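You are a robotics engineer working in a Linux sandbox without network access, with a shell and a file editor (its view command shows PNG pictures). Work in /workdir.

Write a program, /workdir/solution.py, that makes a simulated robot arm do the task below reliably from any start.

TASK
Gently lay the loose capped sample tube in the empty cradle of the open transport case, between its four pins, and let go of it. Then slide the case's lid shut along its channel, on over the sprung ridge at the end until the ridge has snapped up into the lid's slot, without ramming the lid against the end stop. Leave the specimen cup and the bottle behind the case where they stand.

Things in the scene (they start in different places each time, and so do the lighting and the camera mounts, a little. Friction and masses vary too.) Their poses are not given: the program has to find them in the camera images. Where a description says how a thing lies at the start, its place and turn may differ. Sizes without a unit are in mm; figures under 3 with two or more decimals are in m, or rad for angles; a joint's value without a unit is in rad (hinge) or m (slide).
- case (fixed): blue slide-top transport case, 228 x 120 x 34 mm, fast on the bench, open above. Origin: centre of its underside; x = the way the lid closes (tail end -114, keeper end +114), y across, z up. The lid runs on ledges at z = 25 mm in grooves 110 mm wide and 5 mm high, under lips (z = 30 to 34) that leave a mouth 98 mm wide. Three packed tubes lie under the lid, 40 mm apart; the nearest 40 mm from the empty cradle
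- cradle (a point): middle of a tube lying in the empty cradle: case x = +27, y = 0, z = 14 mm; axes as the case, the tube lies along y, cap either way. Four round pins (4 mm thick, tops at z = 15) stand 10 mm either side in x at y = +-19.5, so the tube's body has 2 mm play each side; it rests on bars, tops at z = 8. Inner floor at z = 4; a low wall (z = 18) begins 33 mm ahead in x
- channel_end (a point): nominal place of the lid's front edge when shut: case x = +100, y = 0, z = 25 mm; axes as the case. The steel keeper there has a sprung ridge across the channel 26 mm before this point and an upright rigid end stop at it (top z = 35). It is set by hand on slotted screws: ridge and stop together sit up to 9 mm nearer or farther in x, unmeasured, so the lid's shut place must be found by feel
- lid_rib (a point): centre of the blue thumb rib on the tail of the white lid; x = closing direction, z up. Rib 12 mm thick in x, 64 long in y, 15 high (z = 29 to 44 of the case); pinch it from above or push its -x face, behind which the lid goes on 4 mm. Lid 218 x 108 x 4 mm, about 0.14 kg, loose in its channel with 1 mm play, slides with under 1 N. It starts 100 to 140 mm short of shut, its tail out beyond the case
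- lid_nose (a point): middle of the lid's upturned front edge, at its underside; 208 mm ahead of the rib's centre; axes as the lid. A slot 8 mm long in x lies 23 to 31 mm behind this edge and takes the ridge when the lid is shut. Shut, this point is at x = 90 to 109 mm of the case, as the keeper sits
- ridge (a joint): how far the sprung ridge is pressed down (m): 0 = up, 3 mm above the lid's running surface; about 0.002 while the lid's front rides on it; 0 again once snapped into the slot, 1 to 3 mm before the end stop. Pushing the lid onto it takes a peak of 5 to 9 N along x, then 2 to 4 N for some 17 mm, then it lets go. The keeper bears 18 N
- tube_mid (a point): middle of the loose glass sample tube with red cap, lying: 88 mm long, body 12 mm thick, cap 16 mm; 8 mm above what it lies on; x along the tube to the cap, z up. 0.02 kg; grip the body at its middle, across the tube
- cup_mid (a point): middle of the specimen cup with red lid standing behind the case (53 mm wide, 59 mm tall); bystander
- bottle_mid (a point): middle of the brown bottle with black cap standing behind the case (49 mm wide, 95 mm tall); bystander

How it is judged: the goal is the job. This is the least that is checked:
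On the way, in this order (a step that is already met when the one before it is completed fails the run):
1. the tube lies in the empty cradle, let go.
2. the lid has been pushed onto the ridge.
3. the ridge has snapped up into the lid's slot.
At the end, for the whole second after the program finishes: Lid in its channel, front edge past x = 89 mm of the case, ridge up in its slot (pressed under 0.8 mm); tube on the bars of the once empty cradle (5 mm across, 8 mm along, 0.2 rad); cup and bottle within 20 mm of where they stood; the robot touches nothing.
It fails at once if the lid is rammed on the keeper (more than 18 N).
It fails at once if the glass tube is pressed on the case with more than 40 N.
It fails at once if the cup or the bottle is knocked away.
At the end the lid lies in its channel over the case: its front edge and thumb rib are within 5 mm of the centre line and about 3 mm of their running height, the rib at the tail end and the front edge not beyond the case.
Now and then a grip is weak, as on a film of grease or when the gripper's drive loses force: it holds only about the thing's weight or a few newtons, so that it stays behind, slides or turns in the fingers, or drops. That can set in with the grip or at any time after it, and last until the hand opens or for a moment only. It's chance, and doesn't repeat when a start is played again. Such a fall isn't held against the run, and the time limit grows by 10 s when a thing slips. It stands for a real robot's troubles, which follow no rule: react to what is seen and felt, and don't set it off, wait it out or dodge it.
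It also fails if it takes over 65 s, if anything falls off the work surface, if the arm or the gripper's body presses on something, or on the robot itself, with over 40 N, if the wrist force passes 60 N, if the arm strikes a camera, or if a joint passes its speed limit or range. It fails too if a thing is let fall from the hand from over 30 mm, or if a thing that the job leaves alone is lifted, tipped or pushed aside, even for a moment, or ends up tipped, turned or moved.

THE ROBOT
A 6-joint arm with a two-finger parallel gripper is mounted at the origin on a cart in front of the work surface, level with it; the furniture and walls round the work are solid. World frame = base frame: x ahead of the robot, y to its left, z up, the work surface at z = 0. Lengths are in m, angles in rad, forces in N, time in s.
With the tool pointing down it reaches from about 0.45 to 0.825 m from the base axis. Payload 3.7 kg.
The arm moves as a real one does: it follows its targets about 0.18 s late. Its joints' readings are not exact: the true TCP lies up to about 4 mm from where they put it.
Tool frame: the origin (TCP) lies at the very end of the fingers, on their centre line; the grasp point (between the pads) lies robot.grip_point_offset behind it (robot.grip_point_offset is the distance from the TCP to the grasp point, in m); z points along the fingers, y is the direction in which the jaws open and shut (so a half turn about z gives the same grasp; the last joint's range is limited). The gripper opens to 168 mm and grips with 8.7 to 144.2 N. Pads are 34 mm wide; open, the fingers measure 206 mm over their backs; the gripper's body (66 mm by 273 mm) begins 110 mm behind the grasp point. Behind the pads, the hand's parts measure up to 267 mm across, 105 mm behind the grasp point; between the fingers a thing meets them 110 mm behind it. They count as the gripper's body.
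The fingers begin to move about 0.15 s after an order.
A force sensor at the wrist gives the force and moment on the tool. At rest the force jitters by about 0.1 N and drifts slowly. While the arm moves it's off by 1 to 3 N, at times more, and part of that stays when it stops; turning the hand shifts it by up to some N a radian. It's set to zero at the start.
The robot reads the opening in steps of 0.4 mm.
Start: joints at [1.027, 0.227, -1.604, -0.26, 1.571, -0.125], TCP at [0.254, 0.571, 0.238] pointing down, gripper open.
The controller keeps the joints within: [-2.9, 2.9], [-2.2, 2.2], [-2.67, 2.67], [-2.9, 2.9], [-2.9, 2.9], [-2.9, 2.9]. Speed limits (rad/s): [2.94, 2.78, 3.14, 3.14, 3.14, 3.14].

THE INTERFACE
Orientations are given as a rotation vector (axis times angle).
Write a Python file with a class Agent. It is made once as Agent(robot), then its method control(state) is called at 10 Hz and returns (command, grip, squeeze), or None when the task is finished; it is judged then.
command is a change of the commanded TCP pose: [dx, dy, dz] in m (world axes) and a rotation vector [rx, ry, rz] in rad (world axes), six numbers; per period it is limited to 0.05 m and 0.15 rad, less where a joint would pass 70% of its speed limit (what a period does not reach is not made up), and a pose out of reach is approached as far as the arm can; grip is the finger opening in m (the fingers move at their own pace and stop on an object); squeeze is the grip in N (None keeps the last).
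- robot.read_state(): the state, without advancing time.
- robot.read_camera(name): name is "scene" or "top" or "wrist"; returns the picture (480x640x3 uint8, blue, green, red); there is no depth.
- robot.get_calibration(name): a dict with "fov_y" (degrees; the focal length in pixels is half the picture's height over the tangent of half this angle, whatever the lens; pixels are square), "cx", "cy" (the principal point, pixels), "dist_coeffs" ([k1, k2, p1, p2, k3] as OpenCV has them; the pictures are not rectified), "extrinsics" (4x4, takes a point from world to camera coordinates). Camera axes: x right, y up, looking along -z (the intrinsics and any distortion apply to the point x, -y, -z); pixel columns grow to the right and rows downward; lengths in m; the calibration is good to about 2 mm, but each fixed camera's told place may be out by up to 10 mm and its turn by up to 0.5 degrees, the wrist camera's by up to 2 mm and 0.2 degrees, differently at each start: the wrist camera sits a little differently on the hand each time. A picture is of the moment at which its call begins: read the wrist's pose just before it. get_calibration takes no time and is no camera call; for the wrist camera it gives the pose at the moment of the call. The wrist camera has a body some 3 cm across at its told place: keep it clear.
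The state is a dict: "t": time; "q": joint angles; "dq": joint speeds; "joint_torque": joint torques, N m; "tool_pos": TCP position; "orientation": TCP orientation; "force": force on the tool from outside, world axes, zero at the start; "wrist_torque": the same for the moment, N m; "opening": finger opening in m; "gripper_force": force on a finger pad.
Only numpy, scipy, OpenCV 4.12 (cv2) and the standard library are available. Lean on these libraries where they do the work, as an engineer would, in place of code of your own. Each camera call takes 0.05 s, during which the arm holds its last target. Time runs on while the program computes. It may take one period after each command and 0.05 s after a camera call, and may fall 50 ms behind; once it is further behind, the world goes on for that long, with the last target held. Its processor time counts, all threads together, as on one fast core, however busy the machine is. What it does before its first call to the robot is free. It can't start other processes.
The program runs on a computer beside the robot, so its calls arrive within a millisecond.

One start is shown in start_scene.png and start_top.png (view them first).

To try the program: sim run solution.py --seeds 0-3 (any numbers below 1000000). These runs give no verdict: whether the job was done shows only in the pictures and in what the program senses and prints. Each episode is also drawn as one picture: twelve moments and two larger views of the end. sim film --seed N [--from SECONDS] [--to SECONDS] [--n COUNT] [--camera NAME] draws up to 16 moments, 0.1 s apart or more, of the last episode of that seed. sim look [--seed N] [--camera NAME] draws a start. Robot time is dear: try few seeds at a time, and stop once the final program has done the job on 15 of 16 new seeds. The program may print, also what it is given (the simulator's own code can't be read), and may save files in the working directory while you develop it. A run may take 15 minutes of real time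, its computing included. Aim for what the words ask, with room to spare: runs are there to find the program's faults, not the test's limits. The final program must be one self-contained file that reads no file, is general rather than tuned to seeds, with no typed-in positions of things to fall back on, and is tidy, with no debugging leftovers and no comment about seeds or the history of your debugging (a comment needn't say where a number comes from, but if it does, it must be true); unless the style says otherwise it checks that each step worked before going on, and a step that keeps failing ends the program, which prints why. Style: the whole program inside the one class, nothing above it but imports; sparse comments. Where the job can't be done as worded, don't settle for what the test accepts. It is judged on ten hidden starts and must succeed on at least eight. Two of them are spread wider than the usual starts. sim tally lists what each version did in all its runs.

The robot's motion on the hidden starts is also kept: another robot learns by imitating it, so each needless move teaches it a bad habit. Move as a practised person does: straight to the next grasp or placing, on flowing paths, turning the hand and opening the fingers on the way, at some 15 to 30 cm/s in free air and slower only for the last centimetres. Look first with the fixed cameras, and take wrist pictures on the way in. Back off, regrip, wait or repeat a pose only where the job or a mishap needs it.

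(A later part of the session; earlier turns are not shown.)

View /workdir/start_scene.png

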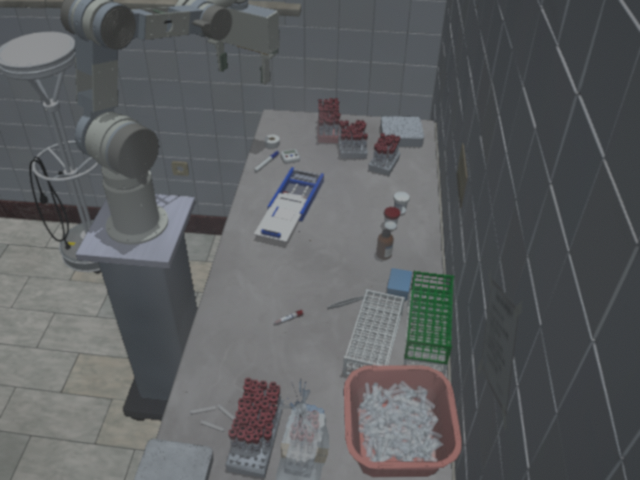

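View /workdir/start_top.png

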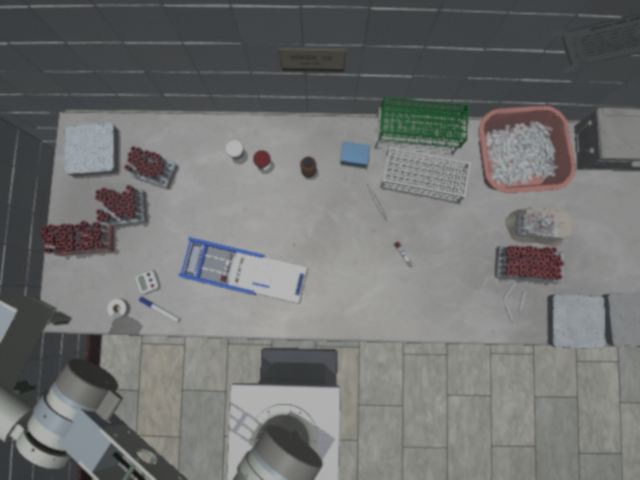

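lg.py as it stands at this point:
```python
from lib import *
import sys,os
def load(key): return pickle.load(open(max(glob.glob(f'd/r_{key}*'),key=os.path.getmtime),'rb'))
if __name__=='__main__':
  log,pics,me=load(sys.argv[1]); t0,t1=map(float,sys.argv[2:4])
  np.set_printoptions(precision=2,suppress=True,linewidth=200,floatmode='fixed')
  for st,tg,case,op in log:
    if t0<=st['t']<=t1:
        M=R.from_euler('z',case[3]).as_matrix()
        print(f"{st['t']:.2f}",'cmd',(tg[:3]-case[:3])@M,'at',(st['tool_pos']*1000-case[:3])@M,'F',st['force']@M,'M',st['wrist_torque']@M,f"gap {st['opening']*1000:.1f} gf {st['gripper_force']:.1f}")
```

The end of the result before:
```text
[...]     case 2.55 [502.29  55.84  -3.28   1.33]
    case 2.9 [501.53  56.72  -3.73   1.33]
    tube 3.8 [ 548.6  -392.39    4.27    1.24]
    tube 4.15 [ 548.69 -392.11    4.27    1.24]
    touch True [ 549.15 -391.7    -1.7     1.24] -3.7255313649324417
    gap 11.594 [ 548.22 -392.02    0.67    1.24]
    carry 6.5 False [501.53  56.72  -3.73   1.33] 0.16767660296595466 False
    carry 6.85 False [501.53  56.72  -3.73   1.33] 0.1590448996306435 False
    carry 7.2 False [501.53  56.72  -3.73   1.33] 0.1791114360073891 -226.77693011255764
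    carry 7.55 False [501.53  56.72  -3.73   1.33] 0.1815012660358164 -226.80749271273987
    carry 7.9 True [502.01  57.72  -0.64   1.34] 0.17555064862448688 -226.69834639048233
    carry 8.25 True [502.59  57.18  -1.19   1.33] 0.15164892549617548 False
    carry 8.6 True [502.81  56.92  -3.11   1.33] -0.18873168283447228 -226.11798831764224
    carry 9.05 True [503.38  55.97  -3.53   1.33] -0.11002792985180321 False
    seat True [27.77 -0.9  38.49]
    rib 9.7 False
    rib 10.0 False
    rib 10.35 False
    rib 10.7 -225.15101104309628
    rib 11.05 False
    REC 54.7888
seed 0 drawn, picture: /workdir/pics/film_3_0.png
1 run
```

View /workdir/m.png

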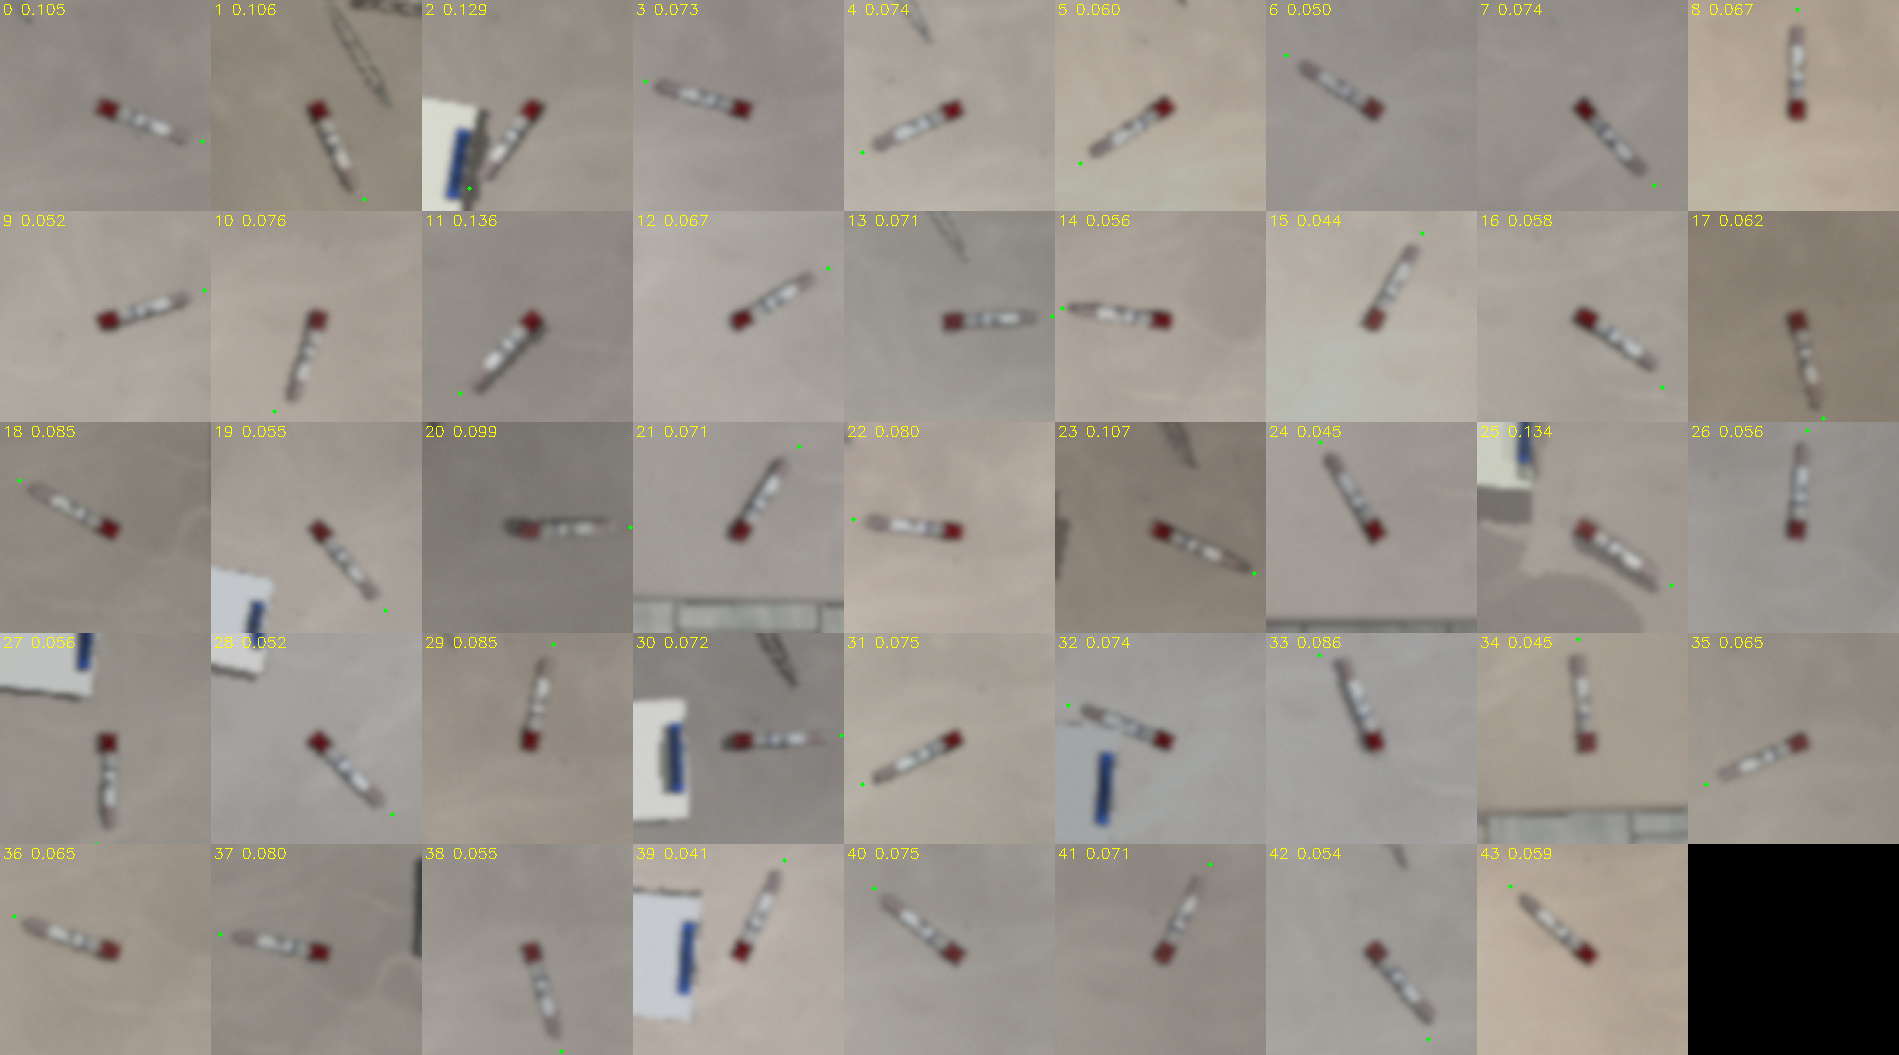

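```bash
cd /workdir; python3 lg.py 54.7888 3.8 30
```

View /workdir/pics/film_3_0.png

```text
3.80 cmd [-370.44 -147.19  121.39] at [-295.13 -141.71  155.14] F [-0.18 -0.97  2.13] M [-0.05 -0.04  0.00] gap 96.9 gf 0.0
3.95 cmd [-402.54 -149.72   94.59] at [-336.22 -144.52  138.73] F [-0.45  0.47 -1.75] M [ 0.02  0.12 -0.01] gap 73.3 gf 0.0
4.05 cmd [-416.55 -150.71   73.29] at [-357.14 -146.62  129.90] F [1.92 0.53 1.61] M [ 0.08 -0.24  0.01] gap 58.0 gf 0.0
4.15 cmd [-422.98 -151.16   54.40] at [-383.10 -150.09  115.03] F [-2.03 -1.09  1.88] M [-0.07  0.08 -0.00] gap 43.8 gf 0.0
4.30 cmd [-425.31 -151.26   32.74] at [-410.58 -147.90   81.06] F [-2.03  0.47 -2.36] M [ 0.08  0.18 -0.00] gap 40.0 gf 0.0
4.40 cmd [-425.29 -151.16   32.50] at [-419.25 -149.06   66.05] F [-0.55  1.44  0.57] M [ 0.02  0.07 -0.01] gap 40.0 gf 0.0
4.50 cmd [-425.56 -151.25   25.50] at [-424.15 -150.39   49.86] F [-0.82 -0.17 -1.63] M [-0.05  0.08  0.00] gap 40.0 gf 0.0
4.60 cmd [-425.60 -151.69   18.50] at [-425.14 -149.41   36.92] F [ 0.34  0.62 -2.39] M [0.08 0.00 0.00] gap 40.0 gf 0.0
4.70 cmd [-425.42 -151.73   13.22] at [-425.97 -150.92   31.80] F [-0.51  0.48  0.64] M [ 0.01 -0.01  0.00] gap 40.0 gf 0.0
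4.80 cmd [-425.13 -151.45    9.68] at [-426.44 -152.17   26.61] F [-0.34  0.62 -0.12] M [ 0.01 -0.02  0.00] gap 40.0 gf 0.0
4.90 cmd [-424.98 -151.16    7.31] at [-425.88 -152.20   19.75] F [-0.24 -0.15 -0.11] M [ 0.01 -0.03  0.01] gap 40.0 gf 0.0
5.00 cmd [-425.04 -151.03    5.72] at [-425.03 -151.58   13.77] F [-0.20  0.09 -0.76] M [ 0.03 -0.03  0.00] gap 40.0 gf 0.0
5.10 cmd [-425.20 -150.96    4.52] at [-424.64 -151.34   10.24] F [ 0.00  1.01 -0.91] M [ 0.03 -0.04 -0.01] gap 40.0 gf 0.0
5.20 cmd [-425.36 -150.88    3.32] at [-424.65 -151.40    8.37] F [-0.56  0.61 -0.33] M [ 0.03 -0.03 -0.00] gap 40.0 gf 0.0
5.30 cmd [-425.50 -150.78    2.12] at [-424.69 -151.47    6.99] F [ 0.11  0.05 -0.36] M [ 0.01 -0.03 -0.01] gap 40.0 gf 0.0
5.40 cmd [-425.65 -150.68    0.92] at [-424.67 -151.43    5.62] F [ 0.34  0.67 -0.58] M [ 0.01 -0.01  0.01] gap 40.0 gf 0.0
5.50 cmd [-425.82 -150.62   -0.28] at [-424.61 -151.32    4.20] F [-0.32  0.60 -0.31] M [ 0.01 -0.03 -0.01] gap 40.0 gf 0.0
5.60 cmd [-425.99 -150.58   -1.48] at [-424.59 -151.21    2.83] F [ 0.04  0.63 -0.05] M [ 0.01 -0.04  0.01] gap 40.0 gf 0.0
5.70 cmd [-425.99 -150.58    2.30] at [-424.76 -151.32    2.00] F [17.11 28.09 46.98] M [ 9.29 -5.24 -0.43] gap 40.0 gf 23.6
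5.80 cmd [-425.99 -150.58    3.80] at [-424.77 -151.41    2.02] F [18.16 29.27 45.52] M [ 9.67 -5.53 -0.45] gap 40.4 gf 22.9
5.90 cmd [-425.99 -150.58    3.80] at [-424.71 -151.27    2.16] F [3.70 4.83 6.41] M [ 1.55 -1.24 -0.06] gap 40.0 gf 3.2
6.00 cmd [-425.99 -150.58    3.80] at [-424.89 -150.88    2.69] F [ 0.42 -0.12 -0.04] M [ 0.01 -0.04  0.01] gap 40.0 gf 0.0
6.10 cmd [-425.99 -150.58    3.80] at [-425.12 -150.70    3.58] F [ 0.64  0.35 -0.25] M [ 0.01 -0.03 -0.00] gap 36.7 gf 0.0
6.20 cmd [-425.99 -150.58    3.80] at [-425.27 -150.71    4.18] F [ 0.24  0.16 -0.17] M [-0.01 -0.03 -0.01] gap 23.2 gf 0.0
6.30 cmd [-425.99 -150.58    3.80] at [-425.30 -150.65    4.33] F [-0.02  0.28 -0.63] M [-0.00 -0.01 -0.00] gap 11.6 gf 20.0
6.40 cmd [-425.99 -150.58    3.80] at [-425.28 -150.59    4.34] F [ 0.14  0.20 -0.69] M [ 0.01 -0.03  0.00] gap 11.6 gf 20.0
6.50 cmd [-425.85 -150.53    9.30] at [-425.29 -150.58    4.39] F [ 0.34  0.22 -0.57] M [ 0.01 -0.03  0.01] gap 11.6 gf 20.0
6.65 cmd [-423.60 -149.79   25.61] at [-425.28 -150.42    4.58] F [ 0.14 -0.00 -1.15] M [ 0.00 -0.03 -0.01] gap 11.6 gf 20.0
6.75 cmd [-418.36 -148.04   41.12] at [-424.91 -149.70    6.91] F [-0.01  0.39 -2.25] M [ 0.01 -0.03  0.00] gap 11.6 gf 20.0
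6.85 cmd [-406.86 -144.22   59.40] at [-424.26 -148.94   16.48] F [-0.45 -0.72 -1.25] M [0.01 0.05 0.01] gap 11.6 gf 20.0
7.00 cmd [-377.76 -134.55   83.27] at [-420.65 -149.67   39.52] F [-1.07 -0.53  1.16] M [-0.10  0.12  0.01] gap 11.6 gf 20.0
7.10 cmd [-355.24 -127.06   93.95] at [-412.50 -145.97   51.55] F [-2.32 -1.01 -0.74] M [-0.09  0.31  0.02] gap 11.6 gf 20.0
7.20 cmd [-331.65 -119.22  101.65] at [-394.32 -139.13   68.42] F [-1.19  0.99 -0.82] M [ 0.03  0.09 -0.01] gap 11.6 gf 20.0
7.35 cmd [-295.31 -107.14  109.26] at [-364.40 -132.74   94.92] F [ 0.23 -1.98  3.63] M [-0.07 -0.04  0.02] gap 11.6 gf 20.0
7.45 cmd [-270.78  -98.99  112.41] at [-345.32 -125.63  101.37] F [-0.98 -0.12 -0.14] M [-0.11  0.28  0.01] gap 11.6 gf 20.0
7.55 cmd [-246.14  -90.80  114.40] at [-317.97 -115.30  106.18] F [ 0.65 -1.52 -1.50] M [ 0.03 -0.02  0.01] gap 11.6 gf 20.0
7.70 cmd [-209.10  -78.48  115.67] at [-280.29 -104.28  115.44] F [ 1.30 -0.68 -0.10] M [-0.04 -0.11 -0.00] gap 11.6 gf 20.0
7.80 cmd [-184.38  -70.27  115.64] at [-260.02  -96.91  116.70] F [-1.73 -2.15  0.24] M [-0.12  0.29  0.01] gap 11.6 gf 20.0
7.90 cmd [-160.29  -61.72  113.57] at [-233.34  -86.31  113.67] F [ 1.07 -0.96  0.53] M [-0.03  0.02 -0.02] gap 11.6 gf 20.0
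8.05 cmd [-122.99  -49.51  112.42] at [-194.80  -74.53  116.10] F [ 0.62 -0.95 -0.88] M [-0.04 -0.09 -0.01] gap 11.6 gf 20.0
8.15 cmd [-98.22 -41.39 110.57] at [-174.32  -67.65  116.13] F [-5.14 -1.32 -0.44] M [-0.14  0.31 -0.00] gap 11.6 gf 20.0
8.25 cmd [-73.38 -33.10 107.76] at [-145.80  -57.95  115.83] F [-2.38 -2.81 -0.59] M [-0.05  0.04 -0.03] gap 11.6 gf 20.0
8.40 cmd [-37.13 -21.20  99.97] at [-106.90  -45.60  114.88] F [-0.95 -1.87  1.45] M [-0.01 -0.09 -0.02] gap 11.6 gf 20.0
8.50 cmd [-13.72 -13.48  91.80] at [-86.82 -39.41 112.79] F [-3.62 -2.68  0.46] M [-0.13  0.30 -0.03] gap 11.6 gf 20.0
8.60 cmd [ 7.81 -6.25 80.49] at [-59.46 -30.93 110.18] F [-2.91 -3.29 -0.60] M [-0.09  0.08 -0.04] gap 11.6 gf 20.0
8.75 cmd [25.22 -0.52 56.42] at [-22.17 -18.05  99.96] F [ 0.08 -2.74  0.01] M [ 0.04 -0.07 -0.02] gap 11.6 gf 20.0
8.85 cmd [27.01  0.04 45.15] at [ -4.26 -13.73  92.17] F [-1.77 -0.93  0.68] M [-0.05  0.07 -0.03] gap 11.6 gf 20.0
8.95 cmd [27.01  0.02 43.62] at [13.12 -8.94 76.68] F [-1.71 -0.54  0.04] M [-0.07 -0.17 -0.02] gap 11.6 gf 20.0
9.05 cmd [28.02  0.56 37.04] at [23.72 -1.46 58.23] F [-1.19 -0.63 -2.26] M [ 0.03 -0.16 -0.03] gap 11.6 gf 20.0
9.20 cmd [28.17  0.56 30.04] at [27.19  0.80 46.80] F [-2.12 -2.07 -1.09] M [-0.03  0.04 -0.03] gap 11.6 gf 20.0
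9.30 cmd [28.17  0.56 45.22] at [27.90 -1.89 44.92] F [-1.94 -2.66  0.89] M [-0.12  0.04 -0.03] gap 11.6 gf 20.0
9.40 cmd [28.17  0.56 45.22] at [27.77 -0.90 38.49] F [-2.16 -2.03 -0.67] M [-0.16  0.04 -0.04] gap 11.6 gf 20.0
9.50 cmd [28.17  0.56 45.22] at [27.20  2.44 37.31] F [-1.95 -1.31 -2.94] M [ 0.02  0.07 -0.03] gap 11.6 gf 20.0
9.60 cmd [28.17  0.56 45.22] at [28.11  0.30 44.51] F [-2.30 -3.59  2.18] M [-0.09  0.06 -0.03] gap 13.8 gf 0.0
9.70 cmd [28.17  0.56 50.72] at [28.79 -1.17 48.07] F [-2.05 -2.70  0.97] M [-0.11  0.06 -0.03] gap 15.7 gf 0.0
9.90 cmd [28.17  0.56 67.22] at [28.52  0.50 46.54] F [-1.69 -2.08 -0.08] M [-0.10  0.05 -0.03] gap 16.1 gf 0.0
10.00 cmd [28.17  0.56 83.72] at [28.13  2.13 47.55] F [-1.43 -1.93 -2.78] M [-0.09  0.06 -0.02] gap 19.4 gf 0.0
10.15 cmd [ 10.98   0.53 102.84] at [28.42  1.00 62.59] F [-0.52 -2.61 -0.48] M [-0.16  0.03 -0.03] gap 31.0 gf 0.0
10.25 cmd [-16.50   0.47 101.96] at [27.98  1.27 74.61] F [ 0.37 -0.83 -1.10] M [-0.09 -0.18 -0.03] gap 31.8 gf 0.0
10.35 cmd [-44.38   0.40  99.42] at [20.42  1.20 89.82] F [-0.13 -1.30 -1.60] M [ 0.10 -0.27 -0.02] gap 32.2 gf 0.0
10.50 cmd [-86.07   0.31  94.36] at [ -5.89  -2.82 104.83] F [-1.62 -2.96  3.18] M [-0.09 -0.01 -0.03] gap 32.2 gf 0.0
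10.60 cmd [-113.80    0.25   90.47] at [-27.41  -1.83 103.33] F [ 0.54 -2.88  0.54] M [-0.03 -0.27 -0.03] gap 32.2 gf 0.0
10.70 cmd [-140.94    0.19   85.89] at [-58.55  -1.39  99.10] F [-2.20 -4.14  1.91] M [-0.06  0.02 -0.03] gap 32.2 gf 0.0
10.85 cmd [-181.68    0.10   76.78] at [-102.07   -1.43   93.84] F [-4.08 -1.75 -1.15] M [-0.05  0.18 -0.02] gap 32.2 gf 0.0
10.95 cmd [-202.86    0.05   69.69] at [-124.55   -2.13   91.09] F [ 0.15 -3.76  0.40] M [-0.06 -0.24 -0.02] gap 32.2 gf 0.0
11.05 cmd [-217.72    0.02   61.70] at [-154.68   -3.19   85.70] F [-1.10 -4.59  0.69] M [-0.10  0.10 -0.03] gap 32.2 gf 0.0
11.20 cmd [-225.18    0.00   50.00] at [-192.83   -1.56   74.42] F [-2.83 -0.37 -1.71] M [-0.01  0.27 -0.02] gap 32.2 gf 0.0
11.30 cmd [-229.41    0.57   45.05] at [-207.28   -2.09   68.85] F [-3.40 -1.70  1.28] M [-0.05  0.13 -0.02] gap 32.2 gf 0.0
11.40 cmd [-229.64    1.55   41.73] at [-217.95   -2.39   60.59] F [-3.27 -3.01 -0.33] M [-0.13  0.16 -0.03] gap 32.2 gf 0.0
11.50 cmd [-229.68    1.73   39.51] at [-224.36   -0.56   51.30] F [-2.87 -2.24 -2.66] M [-0.07  0.15 -0.03] gap 32.2 gf 0.0
11.60 cmd [-229.17    1.55   38.02] at [-227.21    0.70   45.63] F [-2.33 -1.69 -0.53] M [-0.05  0.10 -0.02] gap 32.2 gf 0.0
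11.70 cmd [-228.45    1.33   36.82] at [-228.04    0.91   42.87] F [-2.24 -2.24 -0.20] M [-0.07  0.06 -0.03] gap 32.2 gf 0.0
11.80 cmd [-227.70    1.15   35.62] at [-228.15    0.72   41.14] F [-1.53 -2.54  0.00] M [-0.08  0.04 -0.04] gap 32.2 gf 0.0
11.90 cmd [-226.95    0.98   34.42] at [-228.16    0.68   39.53] F [-1.96 -2.99 -0.26] M [-0.09  0.06 -0.03] gap 32.2 gf 0.0
12.00 cmd [-226.29    0.80   34.12] at [-227.79    0.69   37.98] F [-2.14 -2.61 -0.48] M [-0.07  0.06 -0.02] gap 32.2 gf 0.0
12.10 cmd [-225.82    0.63   33.82] at [-227.02    0.70   36.53] F [-1.88 -2.32 -0.39] M [-0.06  0.04 -0.03] gap 32.2 gf 0.0
12.20 cmd [-218.15    0.00   35.00] at [-226.25    0.76   35.48] F [-1.80 -2.44 -0.12] M [-0.07  0.05 -0.03] gap 32.2 gf 0.0
12.30 cmd [-211.15    0.00   35.00] at [-225.35    0.67   35.03] F [-2.32 -1.75 -0.53] M [-0.07  0.13 -0.03] gap 32.2 gf 0.0
12.40 cmd [-204.15   -0.00   35.00] at [-221.61    0.19   35.19] F [-2.39 -1.31 -1.01] M [-0.07  0.14 -0.02] gap 32.2 gf 0.0
12.50 cmd [-197.15   -0.00   35.00] at [-215.16   -0.21   35.60] F [-2.23 -2.16 -0.29] M [-0.06  0.29 -0.03] gap 32.2 gf 0.2
12.60 cmd [-190.15   -0.00   35.00] at [-208.02   -0.31   35.88] F [-1.24 -2.49  0.20] M [-0.08  0.13 -0.03] gap 32.2 gf 0.2
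12.70 cmd [-183.15    0.00   35.00] at [-201.01   -0.29   35.96] F [-3.06 -2.31  0.18] M [-0.09  0.19 -0.02] gap 32.2 gf 0.3
12.80 cmd [-176.15    0.00   35.00] at [-194.12   -0.20   35.90] F [-1.98 -2.00  0.01] M [-0.09  0.18 -0.03] gap 32.2 gf 0.2
12.90 cmd [-169.15    0.00   35.00] at [-187.21   -0.08   35.81] F [-2.38 -2.04 -0.39] M [-0.08  0.18 -0.03] gap 32.2 gf 0.2
13.00 cmd [-162.15    0.00   35.00] at [-180.28   -0.02   35.77] F [-2.63 -2.70  0.22] M [-0.09  0.13 -0.03] gap 32.2 gf 0.2
13.10 cmd [-155.15    0.00   35.00] at [-173.32   -0.00   35.76] F [-1.41 -2.31 -0.51] M [-0.06  0.15 -0.03] gap 32.2 gf 0.2
13.20 cmd [-148.15   -0.00   35.00] at [-166.34    0.04   35.76] F [-2.36 -2.14  0.49] M [-0.08  0.17 -0.03] gap 32.2 gf 0.2
13.30 cmd [-147.55   -0.00   35.00] at [-159.33    0.19   35.76] F [-2.34 -2.93 -0.55] M [-0.08  0.17 -0.03] gap 32.2 gf 0.2
13.40 cmd [-146.95    0.00   35.00] at [-152.60    0.43   35.76] F [-1.28 -2.13 -0.15] M [-0.06  0.04 -0.02] gap 32.2 gf 0.2
13.50 cmd [-146.35    0.00   35.00] at [-148.52    0.31   35.94] F [-1.14 -1.82 -0.27] M [-0.06  0.03 -0.03] gap 32.2 gf 0.1
13.60 cmd [-145.75   -0.00   35.00] at [-147.23    0.01   36.06] F [-2.05 -2.29 -0.38] M [-0.07  0.12 -0.03] gap 32.2 gf 0.1
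13.70 cmd [-145.15    0.00   35.00] at [-146.72   -0.12   36.01] F [-2.50 -2.48 -0.16] M [-0.07  0.18 -0.03] gap 32.2 gf 0.2
13.80 cmd [-144.55    0.00   35.00] at [-146.13   -0.17   35.98] F [-2.61 -2.37  0.15] M [-0.08  0.16 -0.03] gap 32.2 gf 0.2
13.90 cmd [-143.95   -0.00   35.00] at [-145.42   -0.20   35.97] F [-2.15 -1.87  0.22] M [-0.06  0.14 -0.01] gap 32.2 gf 0.2
14.00 cmd [-143.35    0.00   35.00] at [-144.69   -0.22   35.98] F [-1.76 -1.96  0.24] M [-0.07  0.13 -0.02] gap 32.2 gf 0.2
14.10 cmd [-142.75    0.00   35.00] at [-144.00   -0.24   35.98] F [-1.88 -1.82  0.23] M [-0.06  0.13 -0.01] gap 32.2 gf 0.1
14.20 cmd [-142.15   -0.00   35.00] at [-143.35   -0.25   35.99] F [-1.99 -2.15 -0.23] M [-0.07  0.13 -0.03] gap 32.2 gf 0.1
14.30 cmd [-141.55    0.00   35.00] at [-142.73   -0.25   35.99] F [-2.02 -2.08  0.11] M [-0.08  0.16 -0.02] gap 32.2 gf 0.2
14.40 cmd [-140.95    0.00   35.00] at [-142.13   -0.24   35.98] F [-2.59 -2.52 -0.04] M [-0.07  0.17 -0.02] gap 32.2 gf 0.2
14.50 cmd [-140.35   -0.00   35.00] at [-141.52   -0.21   35.96] F [-2.10 -2.28  0.31] M [-0.08  0.17 -0.03] gap 32.2 gf 0.2
14.60 cmd [-139.75   -0.00   35.00] at [-140.91   -0.18   35.94] F [-2.26 -2.25  0.03] M [-0.09  0.17 -0.04] gap 32.2 gf 0.2
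14.70 cmd [-139.15    0.00   35.00] at [-140.31   -0.17   35.93] F [-2.30 -2.38 -0.24] M [-0.07  0.16 -0.03] gap 32.2 gf 0.2
14.80 cmd [-138.55   -0.00   35.00] at [-139.71   -0.16   35.92] F [-2.36 -2.28 -0.05] M [-0.08  0.16 -0.03] gap 32.2 gf 0.2
14.90 cmd [-137.95   -0.00   35.00] at [-139.10   -0.15   35.92] F [-2.55 -2.25 -0.10] M [-0.09  0.16 -0.03] gap 32.2 gf 0.2
15.00 cmd [-137.35    0.00   35.00] at [-138.50   -0.15   35.91] F [-2.36 -2.12 -0.22] M [-0.07  0.16 -0.02] gap 32.2 gf 0.2
15.10 cmd [-136.75    0.00   35.00] at [-137.90   -0.14   35.91] F [-2.00 -2.13  0.34] M [-0.08  0.17 -0.02] gap 32.2 gf 0.2
15.20 cmd [-136.15   -0.00   35.00] at [-137.26   -0.15   35.91] F [-2.63 -2.10  0.26] M [-0.07  0.17 -0.03] gap 32.2 gf 0.2
15.30 cmd [-135.55    0.00   35.00] at [-136.66   -0.15   35.91] F [-2.54 -2.29  0.03] M [-0.08  0.18 -0.02] gap 32.2 gf 0.2
15.40 cmd [-134.95    0.00   35.00] at [-136.06   -0.15   35.91] F [-2.54 -2.19  0.07] M [-0.08  0.18 -0.03] gap 32.2 gf 0.2
15.50 cmd [-134.35   -0.00   35.00] at [-135.46   -0.15   35.91] F [-2.63 -2.22  0.07] M [-0.07  0.17 -0.02] gap 32.2 gf 0.2
15.60 cmd [-133.75    0.00   35.00] at [-134.86   -0.15   35.91] F [-2.81 -2.55  0.06] M [-0.08  0.16 -0.03] gap 32.2 gf 0.2
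15.70 cmd [-133.15    0.00   35.00] at [-134.26   -0.15   35.91] F [-2.05 -2.56  0.10] M [-0.08  0.17 -0.03] gap 32.2 gf 0.2
15.80 cmd [-132.55   -0.00   35.00] at [-133.66   -0.15   35.91] F [-1.88 -2.42 -0.22] M [-0.08  0.15 -0.03] gap 32.2 gf 0.2
15.90 cmd [-131.95    0.00   35.00] at [-133.06   -0.15   35.91] F [-1.98 -2.23 -0.15] M [-0.07  0.16 -0.03] gap 32.2 gf 0.2
16.00 cmd [-131.35    0.00   35.00] at [-132.46   -0.15   35.91] F [-1.89 -2.19  0.17] M [-0.08  0.15 -0.03] gap 32.2 gf 0.2
16.10 cmd [-130.75   -0.00   35.00] at [-131.86   -0.15   35.91] F [-1.83 -2.45  0.09] M [-0.07  0.15 -0.02] gap 32.2 gf 0.2
16.20 cmd [-130.15    0.00   35.00] at [-131.26   -0.15   35.91] F [-2.31 -2.32 -0.27] M [-0.08  0.16 -0.03] gap 32.2 gf 0.2
16.30 cmd [-129.55    0.00   35.00] at [-130.66   -0.15   35.91] F [-2.40 -2.31 -0.02] M [-0.08  0.16 -0.03] gap 32.2 gf 0.2
16.40 cmd [-128.95   -0.00   35.00] at [-130.06   -0.15   35.91] F [-2.61 -1.70  0.15] M [-0.08  0.16 -0.01] gap 32.2 gf 0.2
16.50 cmd [-128.35   -0.00   35.00] at [-129.46   -0.15   35.91] F [-1.98 -2.40 -0.12] M [-0.08  0.15 -0.02] gap 32.2 gf 0.2
16.60 cmd [-127.75    0.00   35.00] at [-128.86   -0.15   35.91] F [-2.15 -2.30  0.08] M [-0.07  0.16 -0.03] gap 32.2 gf 0.2
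16.70 cmd [-127.15   -0.00   35.00] at [-128.26   -0.15   35.91] F [-1.94 -1.90 -0.17] M [-0.07  0.16 -0.03] gap 32.2 gf 0.2
16.80 cmd [-126.55    0.00   35.00] at [-127.66   -0.15   35.91] F [-1.99 -2.36 -0.19] M [-0.08  0.15 -0.02] gap 32.2 gf 0.2
16.90 cmd [-125.95    0.00   35.00] at [-127.06   -0.15   35.91] F [-2.08 -2.81  0.03] M [-0.08  0.17 -0.03] gap 32.2 gf 0.2
17.00 cmd [-125.35   -0.00   35.00] at [-126.46   -0.15   35.91] F [-2.58 -2.48  0.03] M [-0.08  0.17 -0.03] gap 32.2 gf 0.2
17.10 cmd [-124.75   -0.00   35.00] at [-125.86   -0.15   35.91] F [-2.00 -2.58  0.41] M [-0.08  0.16 -0.03] gap 32.2 gf 0.2
17.20 cmd [-124.15    0.00   35.00] at [-125.26   -0.15   35.91] F [-2.41 -2.44 -0.00] M [-0.08  0.16 -0.02] gap 32.2 gf 0.2
17.30 cmd [-123.55   -0.00   35.00] at [-124.66   -0.15   35.91] F [-2.44 -2.09 -0.06] M [-0.08  0.16 -0.03] gap 32.2 gf 0.2
17.40 cmd [-122.95   -0.00   35.00] at [-124.06   -0.15   35.91] F [-2.66 -2.14 -0.05] M [-0.08  0.18 -0.03] gap 32.2 gf 0.2
17.50 cmd [-122.35    0.00   35.00] at [-123.46   -0.15   35.91] F [-2.92 -2.20 -0.24] M [-0.07  0.19 -0.03] gap 32.2 gf 0.2
17.60 cmd [-121.75    0.00   35.00] at [-122.86   -0.15   35.91] F [-2.67 -2.03 -0.92] M [-0.06  0.18 -0.02] gap 32.2 gf 0.2
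17.70 cmd [-121.15   -0.00   35.00] at [-122.25   -0.15   35.91] F [-2.50 -1.77 -0.43] M [-0.07  0.17 -0.02] gap 32.2 gf 0.2
17.80 cmd [-120.55    0.00   35.00] at [-121.66   -0.15   35.91] F [-2.01 -1.92  0.04] M [-0.05  0.16 -0.02] gap 32.2 gf 0.2
17.90 cmd [-119.95    0.00   35.00] at [-121.06   -0.15   35.91] F [-1.82 -2.06 -0.32] M [-0.06  0.17 -0.03] gap 32.2 gf 0.2
18.00 cmd [-119.35   -0.00   35.00] at [-120.46   -0.15   35.91] F [-1.93 -2.13  0.19] M [-0.07  0.16 -0.02] gap 32.2 gf 0.2
18.10 cmd [-118.75    0.00   35.00] at [-119.85   -0.15   35.91] F [-2.24 -2.35  0.18] M [-0.08  0.15 -0.02] gap 32.2 gf 0.2
18.20 cmd [-118.15    0.00   35.00] at [-119.26   -0.15   35.91] F [-2.44 -2.22 -0.34] M [-0.08  0.16 -0.02] gap 32.2 gf 0.2
18.30 cmd [-117.55   -0.00   35.00] at [-118.66   -0.15   35.91] F [-2.36 -2.88  0.05] M [-0.09  0.16 -0.03] gap 32.2 gf 0.2
18.40 cmd [-116.95    0.00   35.00] at [-118.06   -0.15   35.91] F [-2.43 -2.50  0.03] M [-0.09  0.17 -0.03] gap 32.2 gf 0.2
18.50 cmd [-116.35    0.00   35.00] at [-117.46   -0.12   35.88] F [-2.94 -2.32 -0.05] M [-0.08  0.23 -0.02] gap 32.2 gf 0.3
18.60 cmd [-115.75   -0.00   35.00] at [-116.87   -0.09   35.86] F [-2.57 -2.02 -0.19] M [-0.08  0.23 -0.03] gap 32.2 gf 0.3
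18.70 cmd [-115.15    0.00   35.00] at [-116.27   -0.10   35.87] F [-2.58 -2.41 -0.57] M [-0.08  0.24 -0.03] gap 32.2 gf 0.3
18.80 cmd [-114.55    0.00   35.00] at [-115.93   -0.10   35.88] F [-4.63 -2.04 -1.03] M [-0.08  0.84 -0.03] gap 32.2 gf 1.4
18.90 cmd [-113.95   -0.00   35.00] at [-115.71   -0.11   35.88] F [-6.09 -2.48 -0.96] M [-0.07  1.18 -0.04] gap 32.2 gf 2.1
19.00 cmd [-113.35   -0.00   35.00] at [-115.14   -0.13   35.89] F [-7.27 -2.31 -0.86] M [-0.07  1.36 -0.04] gap 32.2 gf 2.4
19.10 cmd [-112.75    0.00   35.00] at [-114.53   -0.15   35.91] F [-7.40 -2.57 -0.61] M [-0.07  1.53 -0.04] gap 32.2 gf 2.7
19.20 cmd [-112.15   -0.00   35.00] at [-114.09   -0.16   35.93] F [-8.54 -2.19 -0.46] M [-0.05  1.88 -0.03] gap 32.2 gf 3.4
19.30 cmd [-111.55   -0.00   35.00] at [-113.87   -0.18   35.94] F [-9.55 -1.92 -0.61] M [-0.05  2.16 -0.04] gap 32.2 gf 3.9
19.40 cmd [-110.95    0.00   35.00] at [-113.56   -0.19   35.95] F [-10.87  -2.01  -0.88] M [-0.04  2.41 -0.03] gap 32.2 gf 4.3
19.50 cmd [-110.35    0.00   35.00] at [-112.82   -0.18   35.94] F [-6.72 -2.29 -0.75] M [-0.07  1.38 -0.02] gap 32.2 gf 2.4
19.60 cmd [-109.75   -0.00   35.00] at [-111.25   -0.13   35.89] F [-4.16 -2.70 -0.86] M [-0.09  0.84 -0.03] gap 32.2 gf 1.5
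19.70 cmd [-109.15    0.00   35.00] at [-110.42   -0.13   35.90] F [-4.77 -2.47 -0.67] M [-0.10  0.86 -0.05] gap 32.2 gf 1.5
19.80 cmd [-108.55    0.00   35.00] at [-109.75   -0.14   35.91] F [-4.52 -2.25 -0.42] M [-0.09  0.87 -0.04] gap 32.2 gf 1.5
19.90 cmd [-107.95   -0.00   35.00] at [-109.13   -0.15   35.92] F [-4.97 -1.94 -0.52] M [-0.09  0.87 -0.04] gap 32.2 gf 1.5
20.00 cmd [-107.35    0.00   35.00] at [-108.52   -0.15   35.92] F [-4.63 -2.38 -0.39] M [-0.09  0.88 -0.03] gap 32.2 gf 1.5
20.10 cmd [-106.75    0.00   35.00] at [-107.91   -0.16   35.92] F [-4.80 -2.39 -0.36] M [-0.09  0.87 -0.03] gap 32.2 gf 1.5
20.20 cmd [-106.15   -0.00   35.00] at [-107.30   -0.16   35.92] F [-4.83 -2.46 -0.19] M [-0.10  0.88 -0.04] gap 32.2 gf 1.5
20.30 cmd [-105.55    0.00   35.00] at [-106.70   -0.17   35.93] F [-4.83 -2.27 -0.23] M [-0.08  0.88 -0.03] gap 32.2 gf 1.5
20.40 cmd [-104.95    0.00   35.00] at [-106.09   -0.17   35.93] F [-5.17 -2.29 -0.17] M [-0.08  0.90 -0.03] gap 32.2 gf 1.5
20.50 cmd [-104.35   -0.00   35.00] at [-105.49   -0.17   35.93] F [-5.09 -2.71 -0.44] M [-0.10  0.91 -0.04] gap 32.2 gf 1.6
20.60 cmd [-103.75    0.00   35.00] at [-104.89   -0.17   35.93] F [-4.88 -2.96 -0.19] M [-0.09  0.90 -0.03] gap 32.2 gf 1.6
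20.70 cmd [-103.15    0.00   35.00] at [-104.29   -0.17   35.93] F [-4.78 -2.77 -0.47] M [-0.11  0.90 -0.03] gap 32.2 gf 1.6
20.80 cmd [-102.55   -0.00   35.00] at [-103.69   -0.18   35.93] F [-5.00 -2.40  0.15] M [-0.09  0.91 -0.03] gap 32.2 gf 1.6
20.90 cmd [-101.95    0.00   35.00] at [-103.09   -0.18   35.94] F [-5.06 -2.28 -0.10] M [-0.09  0.92 -0.03] gap 32.2 gf 1.6
21.00 cmd [-101.35    0.00   35.00] at [-102.49   -0.18   35.94] F [-5.15 -2.06  0.33] M [-0.09  0.91 -0.02] gap 32.2 gf 1.6
21.10 cmd [-100.75   -0.00   35.00] at [-101.89   -0.18   35.94] F [-4.91 -2.30  0.52] M [-0.07  0.93 -0.04] gap 32.2 gf 1.6
21.20 cmd [-100.15    0.00   35.00] at [-101.29   -0.18   35.94] F [-4.98 -2.22  0.88] M [-0.08  0.95 -0.02] gap 32.2 gf 1.6
21.30 cmd [-99.55   0.00  35.00] at [-100.70   -0.19   35.94] F [-4.51 -1.92  0.53] M [-0.08  0.93 -0.03] gap 32.2 gf 1.6
21.40 cmd [-98.95  -0.00  35.00] at [-100.09   -0.19   35.94] F [-4.59 -2.31  0.95] M [-0.10  0.93 -0.02] gap 32.2 gf 1.6
21.50 cmd [-98.35  -0.00  35.00] at [-99.50  -0.19  35.95] F [-4.72 -2.15  0.56] M [-0.08  0.94 -0.03] gap 32.2 gf 1.6
21.60 cmd [-97.75   0.00  35.00] at [-98.90  -0.19  35.94] F [-4.87 -2.61  0.76] M [-0.09  0.96 -0.02] gap 32.2 gf 1.6
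21.70 cmd [-97.15  -0.00  35.00] at [-98.29  -0.19  35.95] F [-5.13 -2.17  0.71] M [-0.08  0.97 -0.03] gap 32.2 gf 1.7
21.80 cmd [-96.55  -0.00  35.00] at [-97.69  -0.19  35.95] F [-4.67 -2.53  1.07] M [-0.09  0.96 -0.03] gap 32.2 gf 1.7
21.90 cmd [-95.95   0.00  35.00] at [-97.10  -0.20  35.95] F [-5.01 -2.31  1.52] M [-0.09  1.00 -0.04] gap 32.2 gf 1.7
22.00 cmd [-95.35  -0.00  35.00] at [-96.50  -0.20  35.95] F [-4.96 -2.01  1.76] M [-0.08  1.01 -0.03] gap 32.2 gf 1.7
22.10 cmd [-94.75  -0.00  35.00] at [-95.90  -0.20  35.95] F [-5.28 -2.19  2.00] M [-0.09  1.01 -0.02] gap 32.2 gf 1.7
22.20 cmd [-94.15   0.00  35.00] at [-95.25  -0.18  35.94] F [-4.50 -2.30  0.93] M [-0.09  0.84 -0.02] gap 32.2 gf 1.3
22.30 cmd [-93.55   0.00  35.00] at [-93.85   0.03  35.78] F [-1.08 -2.27 -0.21] M [-0.08  0.02 -0.03] gap 32.2 gf 0.0
22.40 cmd [-92.95  -0.00  35.00] at [-93.16   0.09  35.73] F [-1.39 -2.06 -0.06] M [-0.08  0.03 -0.02] gap 32.2 gf 0.0
22.50 cmd [-92.35   0.00  35.00] at [-92.68  -0.01  35.81] F [-2.36 -2.24 -0.35] M [-0.03  0.25 -0.03] gap 32.2 gf 0.3
22.60 cmd [-91.75   0.00  35.00] at [-92.66  -0.02  35.80] F [-3.30 -2.13 -0.71] M [-0.06  0.50 -0.04] gap 32.2 gf 0.8
22.70 cmd [-91.15  -0.00  35.00] at [-92.61  -0.05  35.81] F [-5.14 -2.28 -0.92] M [-0.06  1.00 -0.05] gap 32.2 gf 1.7
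22.80 cmd [-90.55   0.00  35.00] at [-92.55  -0.10  35.84] F [-7.50 -2.25 -0.79] M [-0.03  1.68 -0.02] gap 32.2 gf 3.0
22.90 cmd [-89.95   0.00  35.00] at [-92.51  -0.14  35.86] F [-9.36 -2.08 -0.50] M [-0.00  2.20 -0.02] gap 32.2 gf 4.0
23.00 cmd [-89.35  -0.00  35.00] at [-92.48  -0.16  35.86] F [-11.63  -1.96  -0.24] M [ 0.02  2.72 -0.03] gap 32.2 gf 4.9
23.10 cmd [-93.75   0.00  35.00] at [-92.45  -0.18  35.86] F [-13.43  -1.85  -0.15] M [ 0.04  3.24 -0.01] gap 32.2 gf 5.8
23.20 cmd [-95.06   0.00  40.31] at [-92.44  -0.19  35.85] F [-13.90  -1.77  -0.35] M [ 0.06  3.36 -0.03] gap 32.2 gf 6.1
23.30 cmd [-96.00   0.00  51.27] at [-92.56  -0.03  35.77] F [-6.76 -2.57 -0.66] M [-0.12  1.44 -0.04] gap 32.2 gf 2.6
23.40 cmd [-96.56  -0.00  67.76] at [-92.73   1.35  37.13] F [-1.57 -2.19 -1.59] M [-0.08  0.03 -0.03] gap 32.2 gf 0.0
23.50 cmd [-96.72   0.00  80.89] at [-93.86   2.02  44.13] F [-0.94 -1.46 -2.48] M [-0.07  0.08 -0.03] gap 32.2 gf 0.0
23.60 cmd [-96.75  -0.00  88.52] at [-94.77   1.11  57.29] F [-1.60 -3.09 -0.86] M [-0.08  0.07 -0.04] gap 32.2 gf 0.0
23.70 cmd [-96.75  -0.00  90.00] at [-95.20  -0.58  72.57] F [-1.88 -0.88  0.64] M [-0.09  0.06 -0.02] gap 32.2 gf 0.0
23.80 cmd [-96.75  -0.00  90.00] at [-95.35  -1.70  84.47] F [-1.00 -2.93  0.91] M [-0.06  0.06 -0.02] gap 32.2 gf 0.0
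23.90 cmd [-96.75  -0.00  90.00] at [-95.43  -1.73  90.12] F [-1.38 -2.53  0.93] M [-0.08  0.04 -0.02] gap 32.2 gf 0.0
24.00 cmd [-96.75  -0.00  90.00] at [-95.64  -0.45  90.30] F [-1.99 -1.98 -0.23] M [-0.06  0.05 -0.01] gap 32.2 gf 0.0
```

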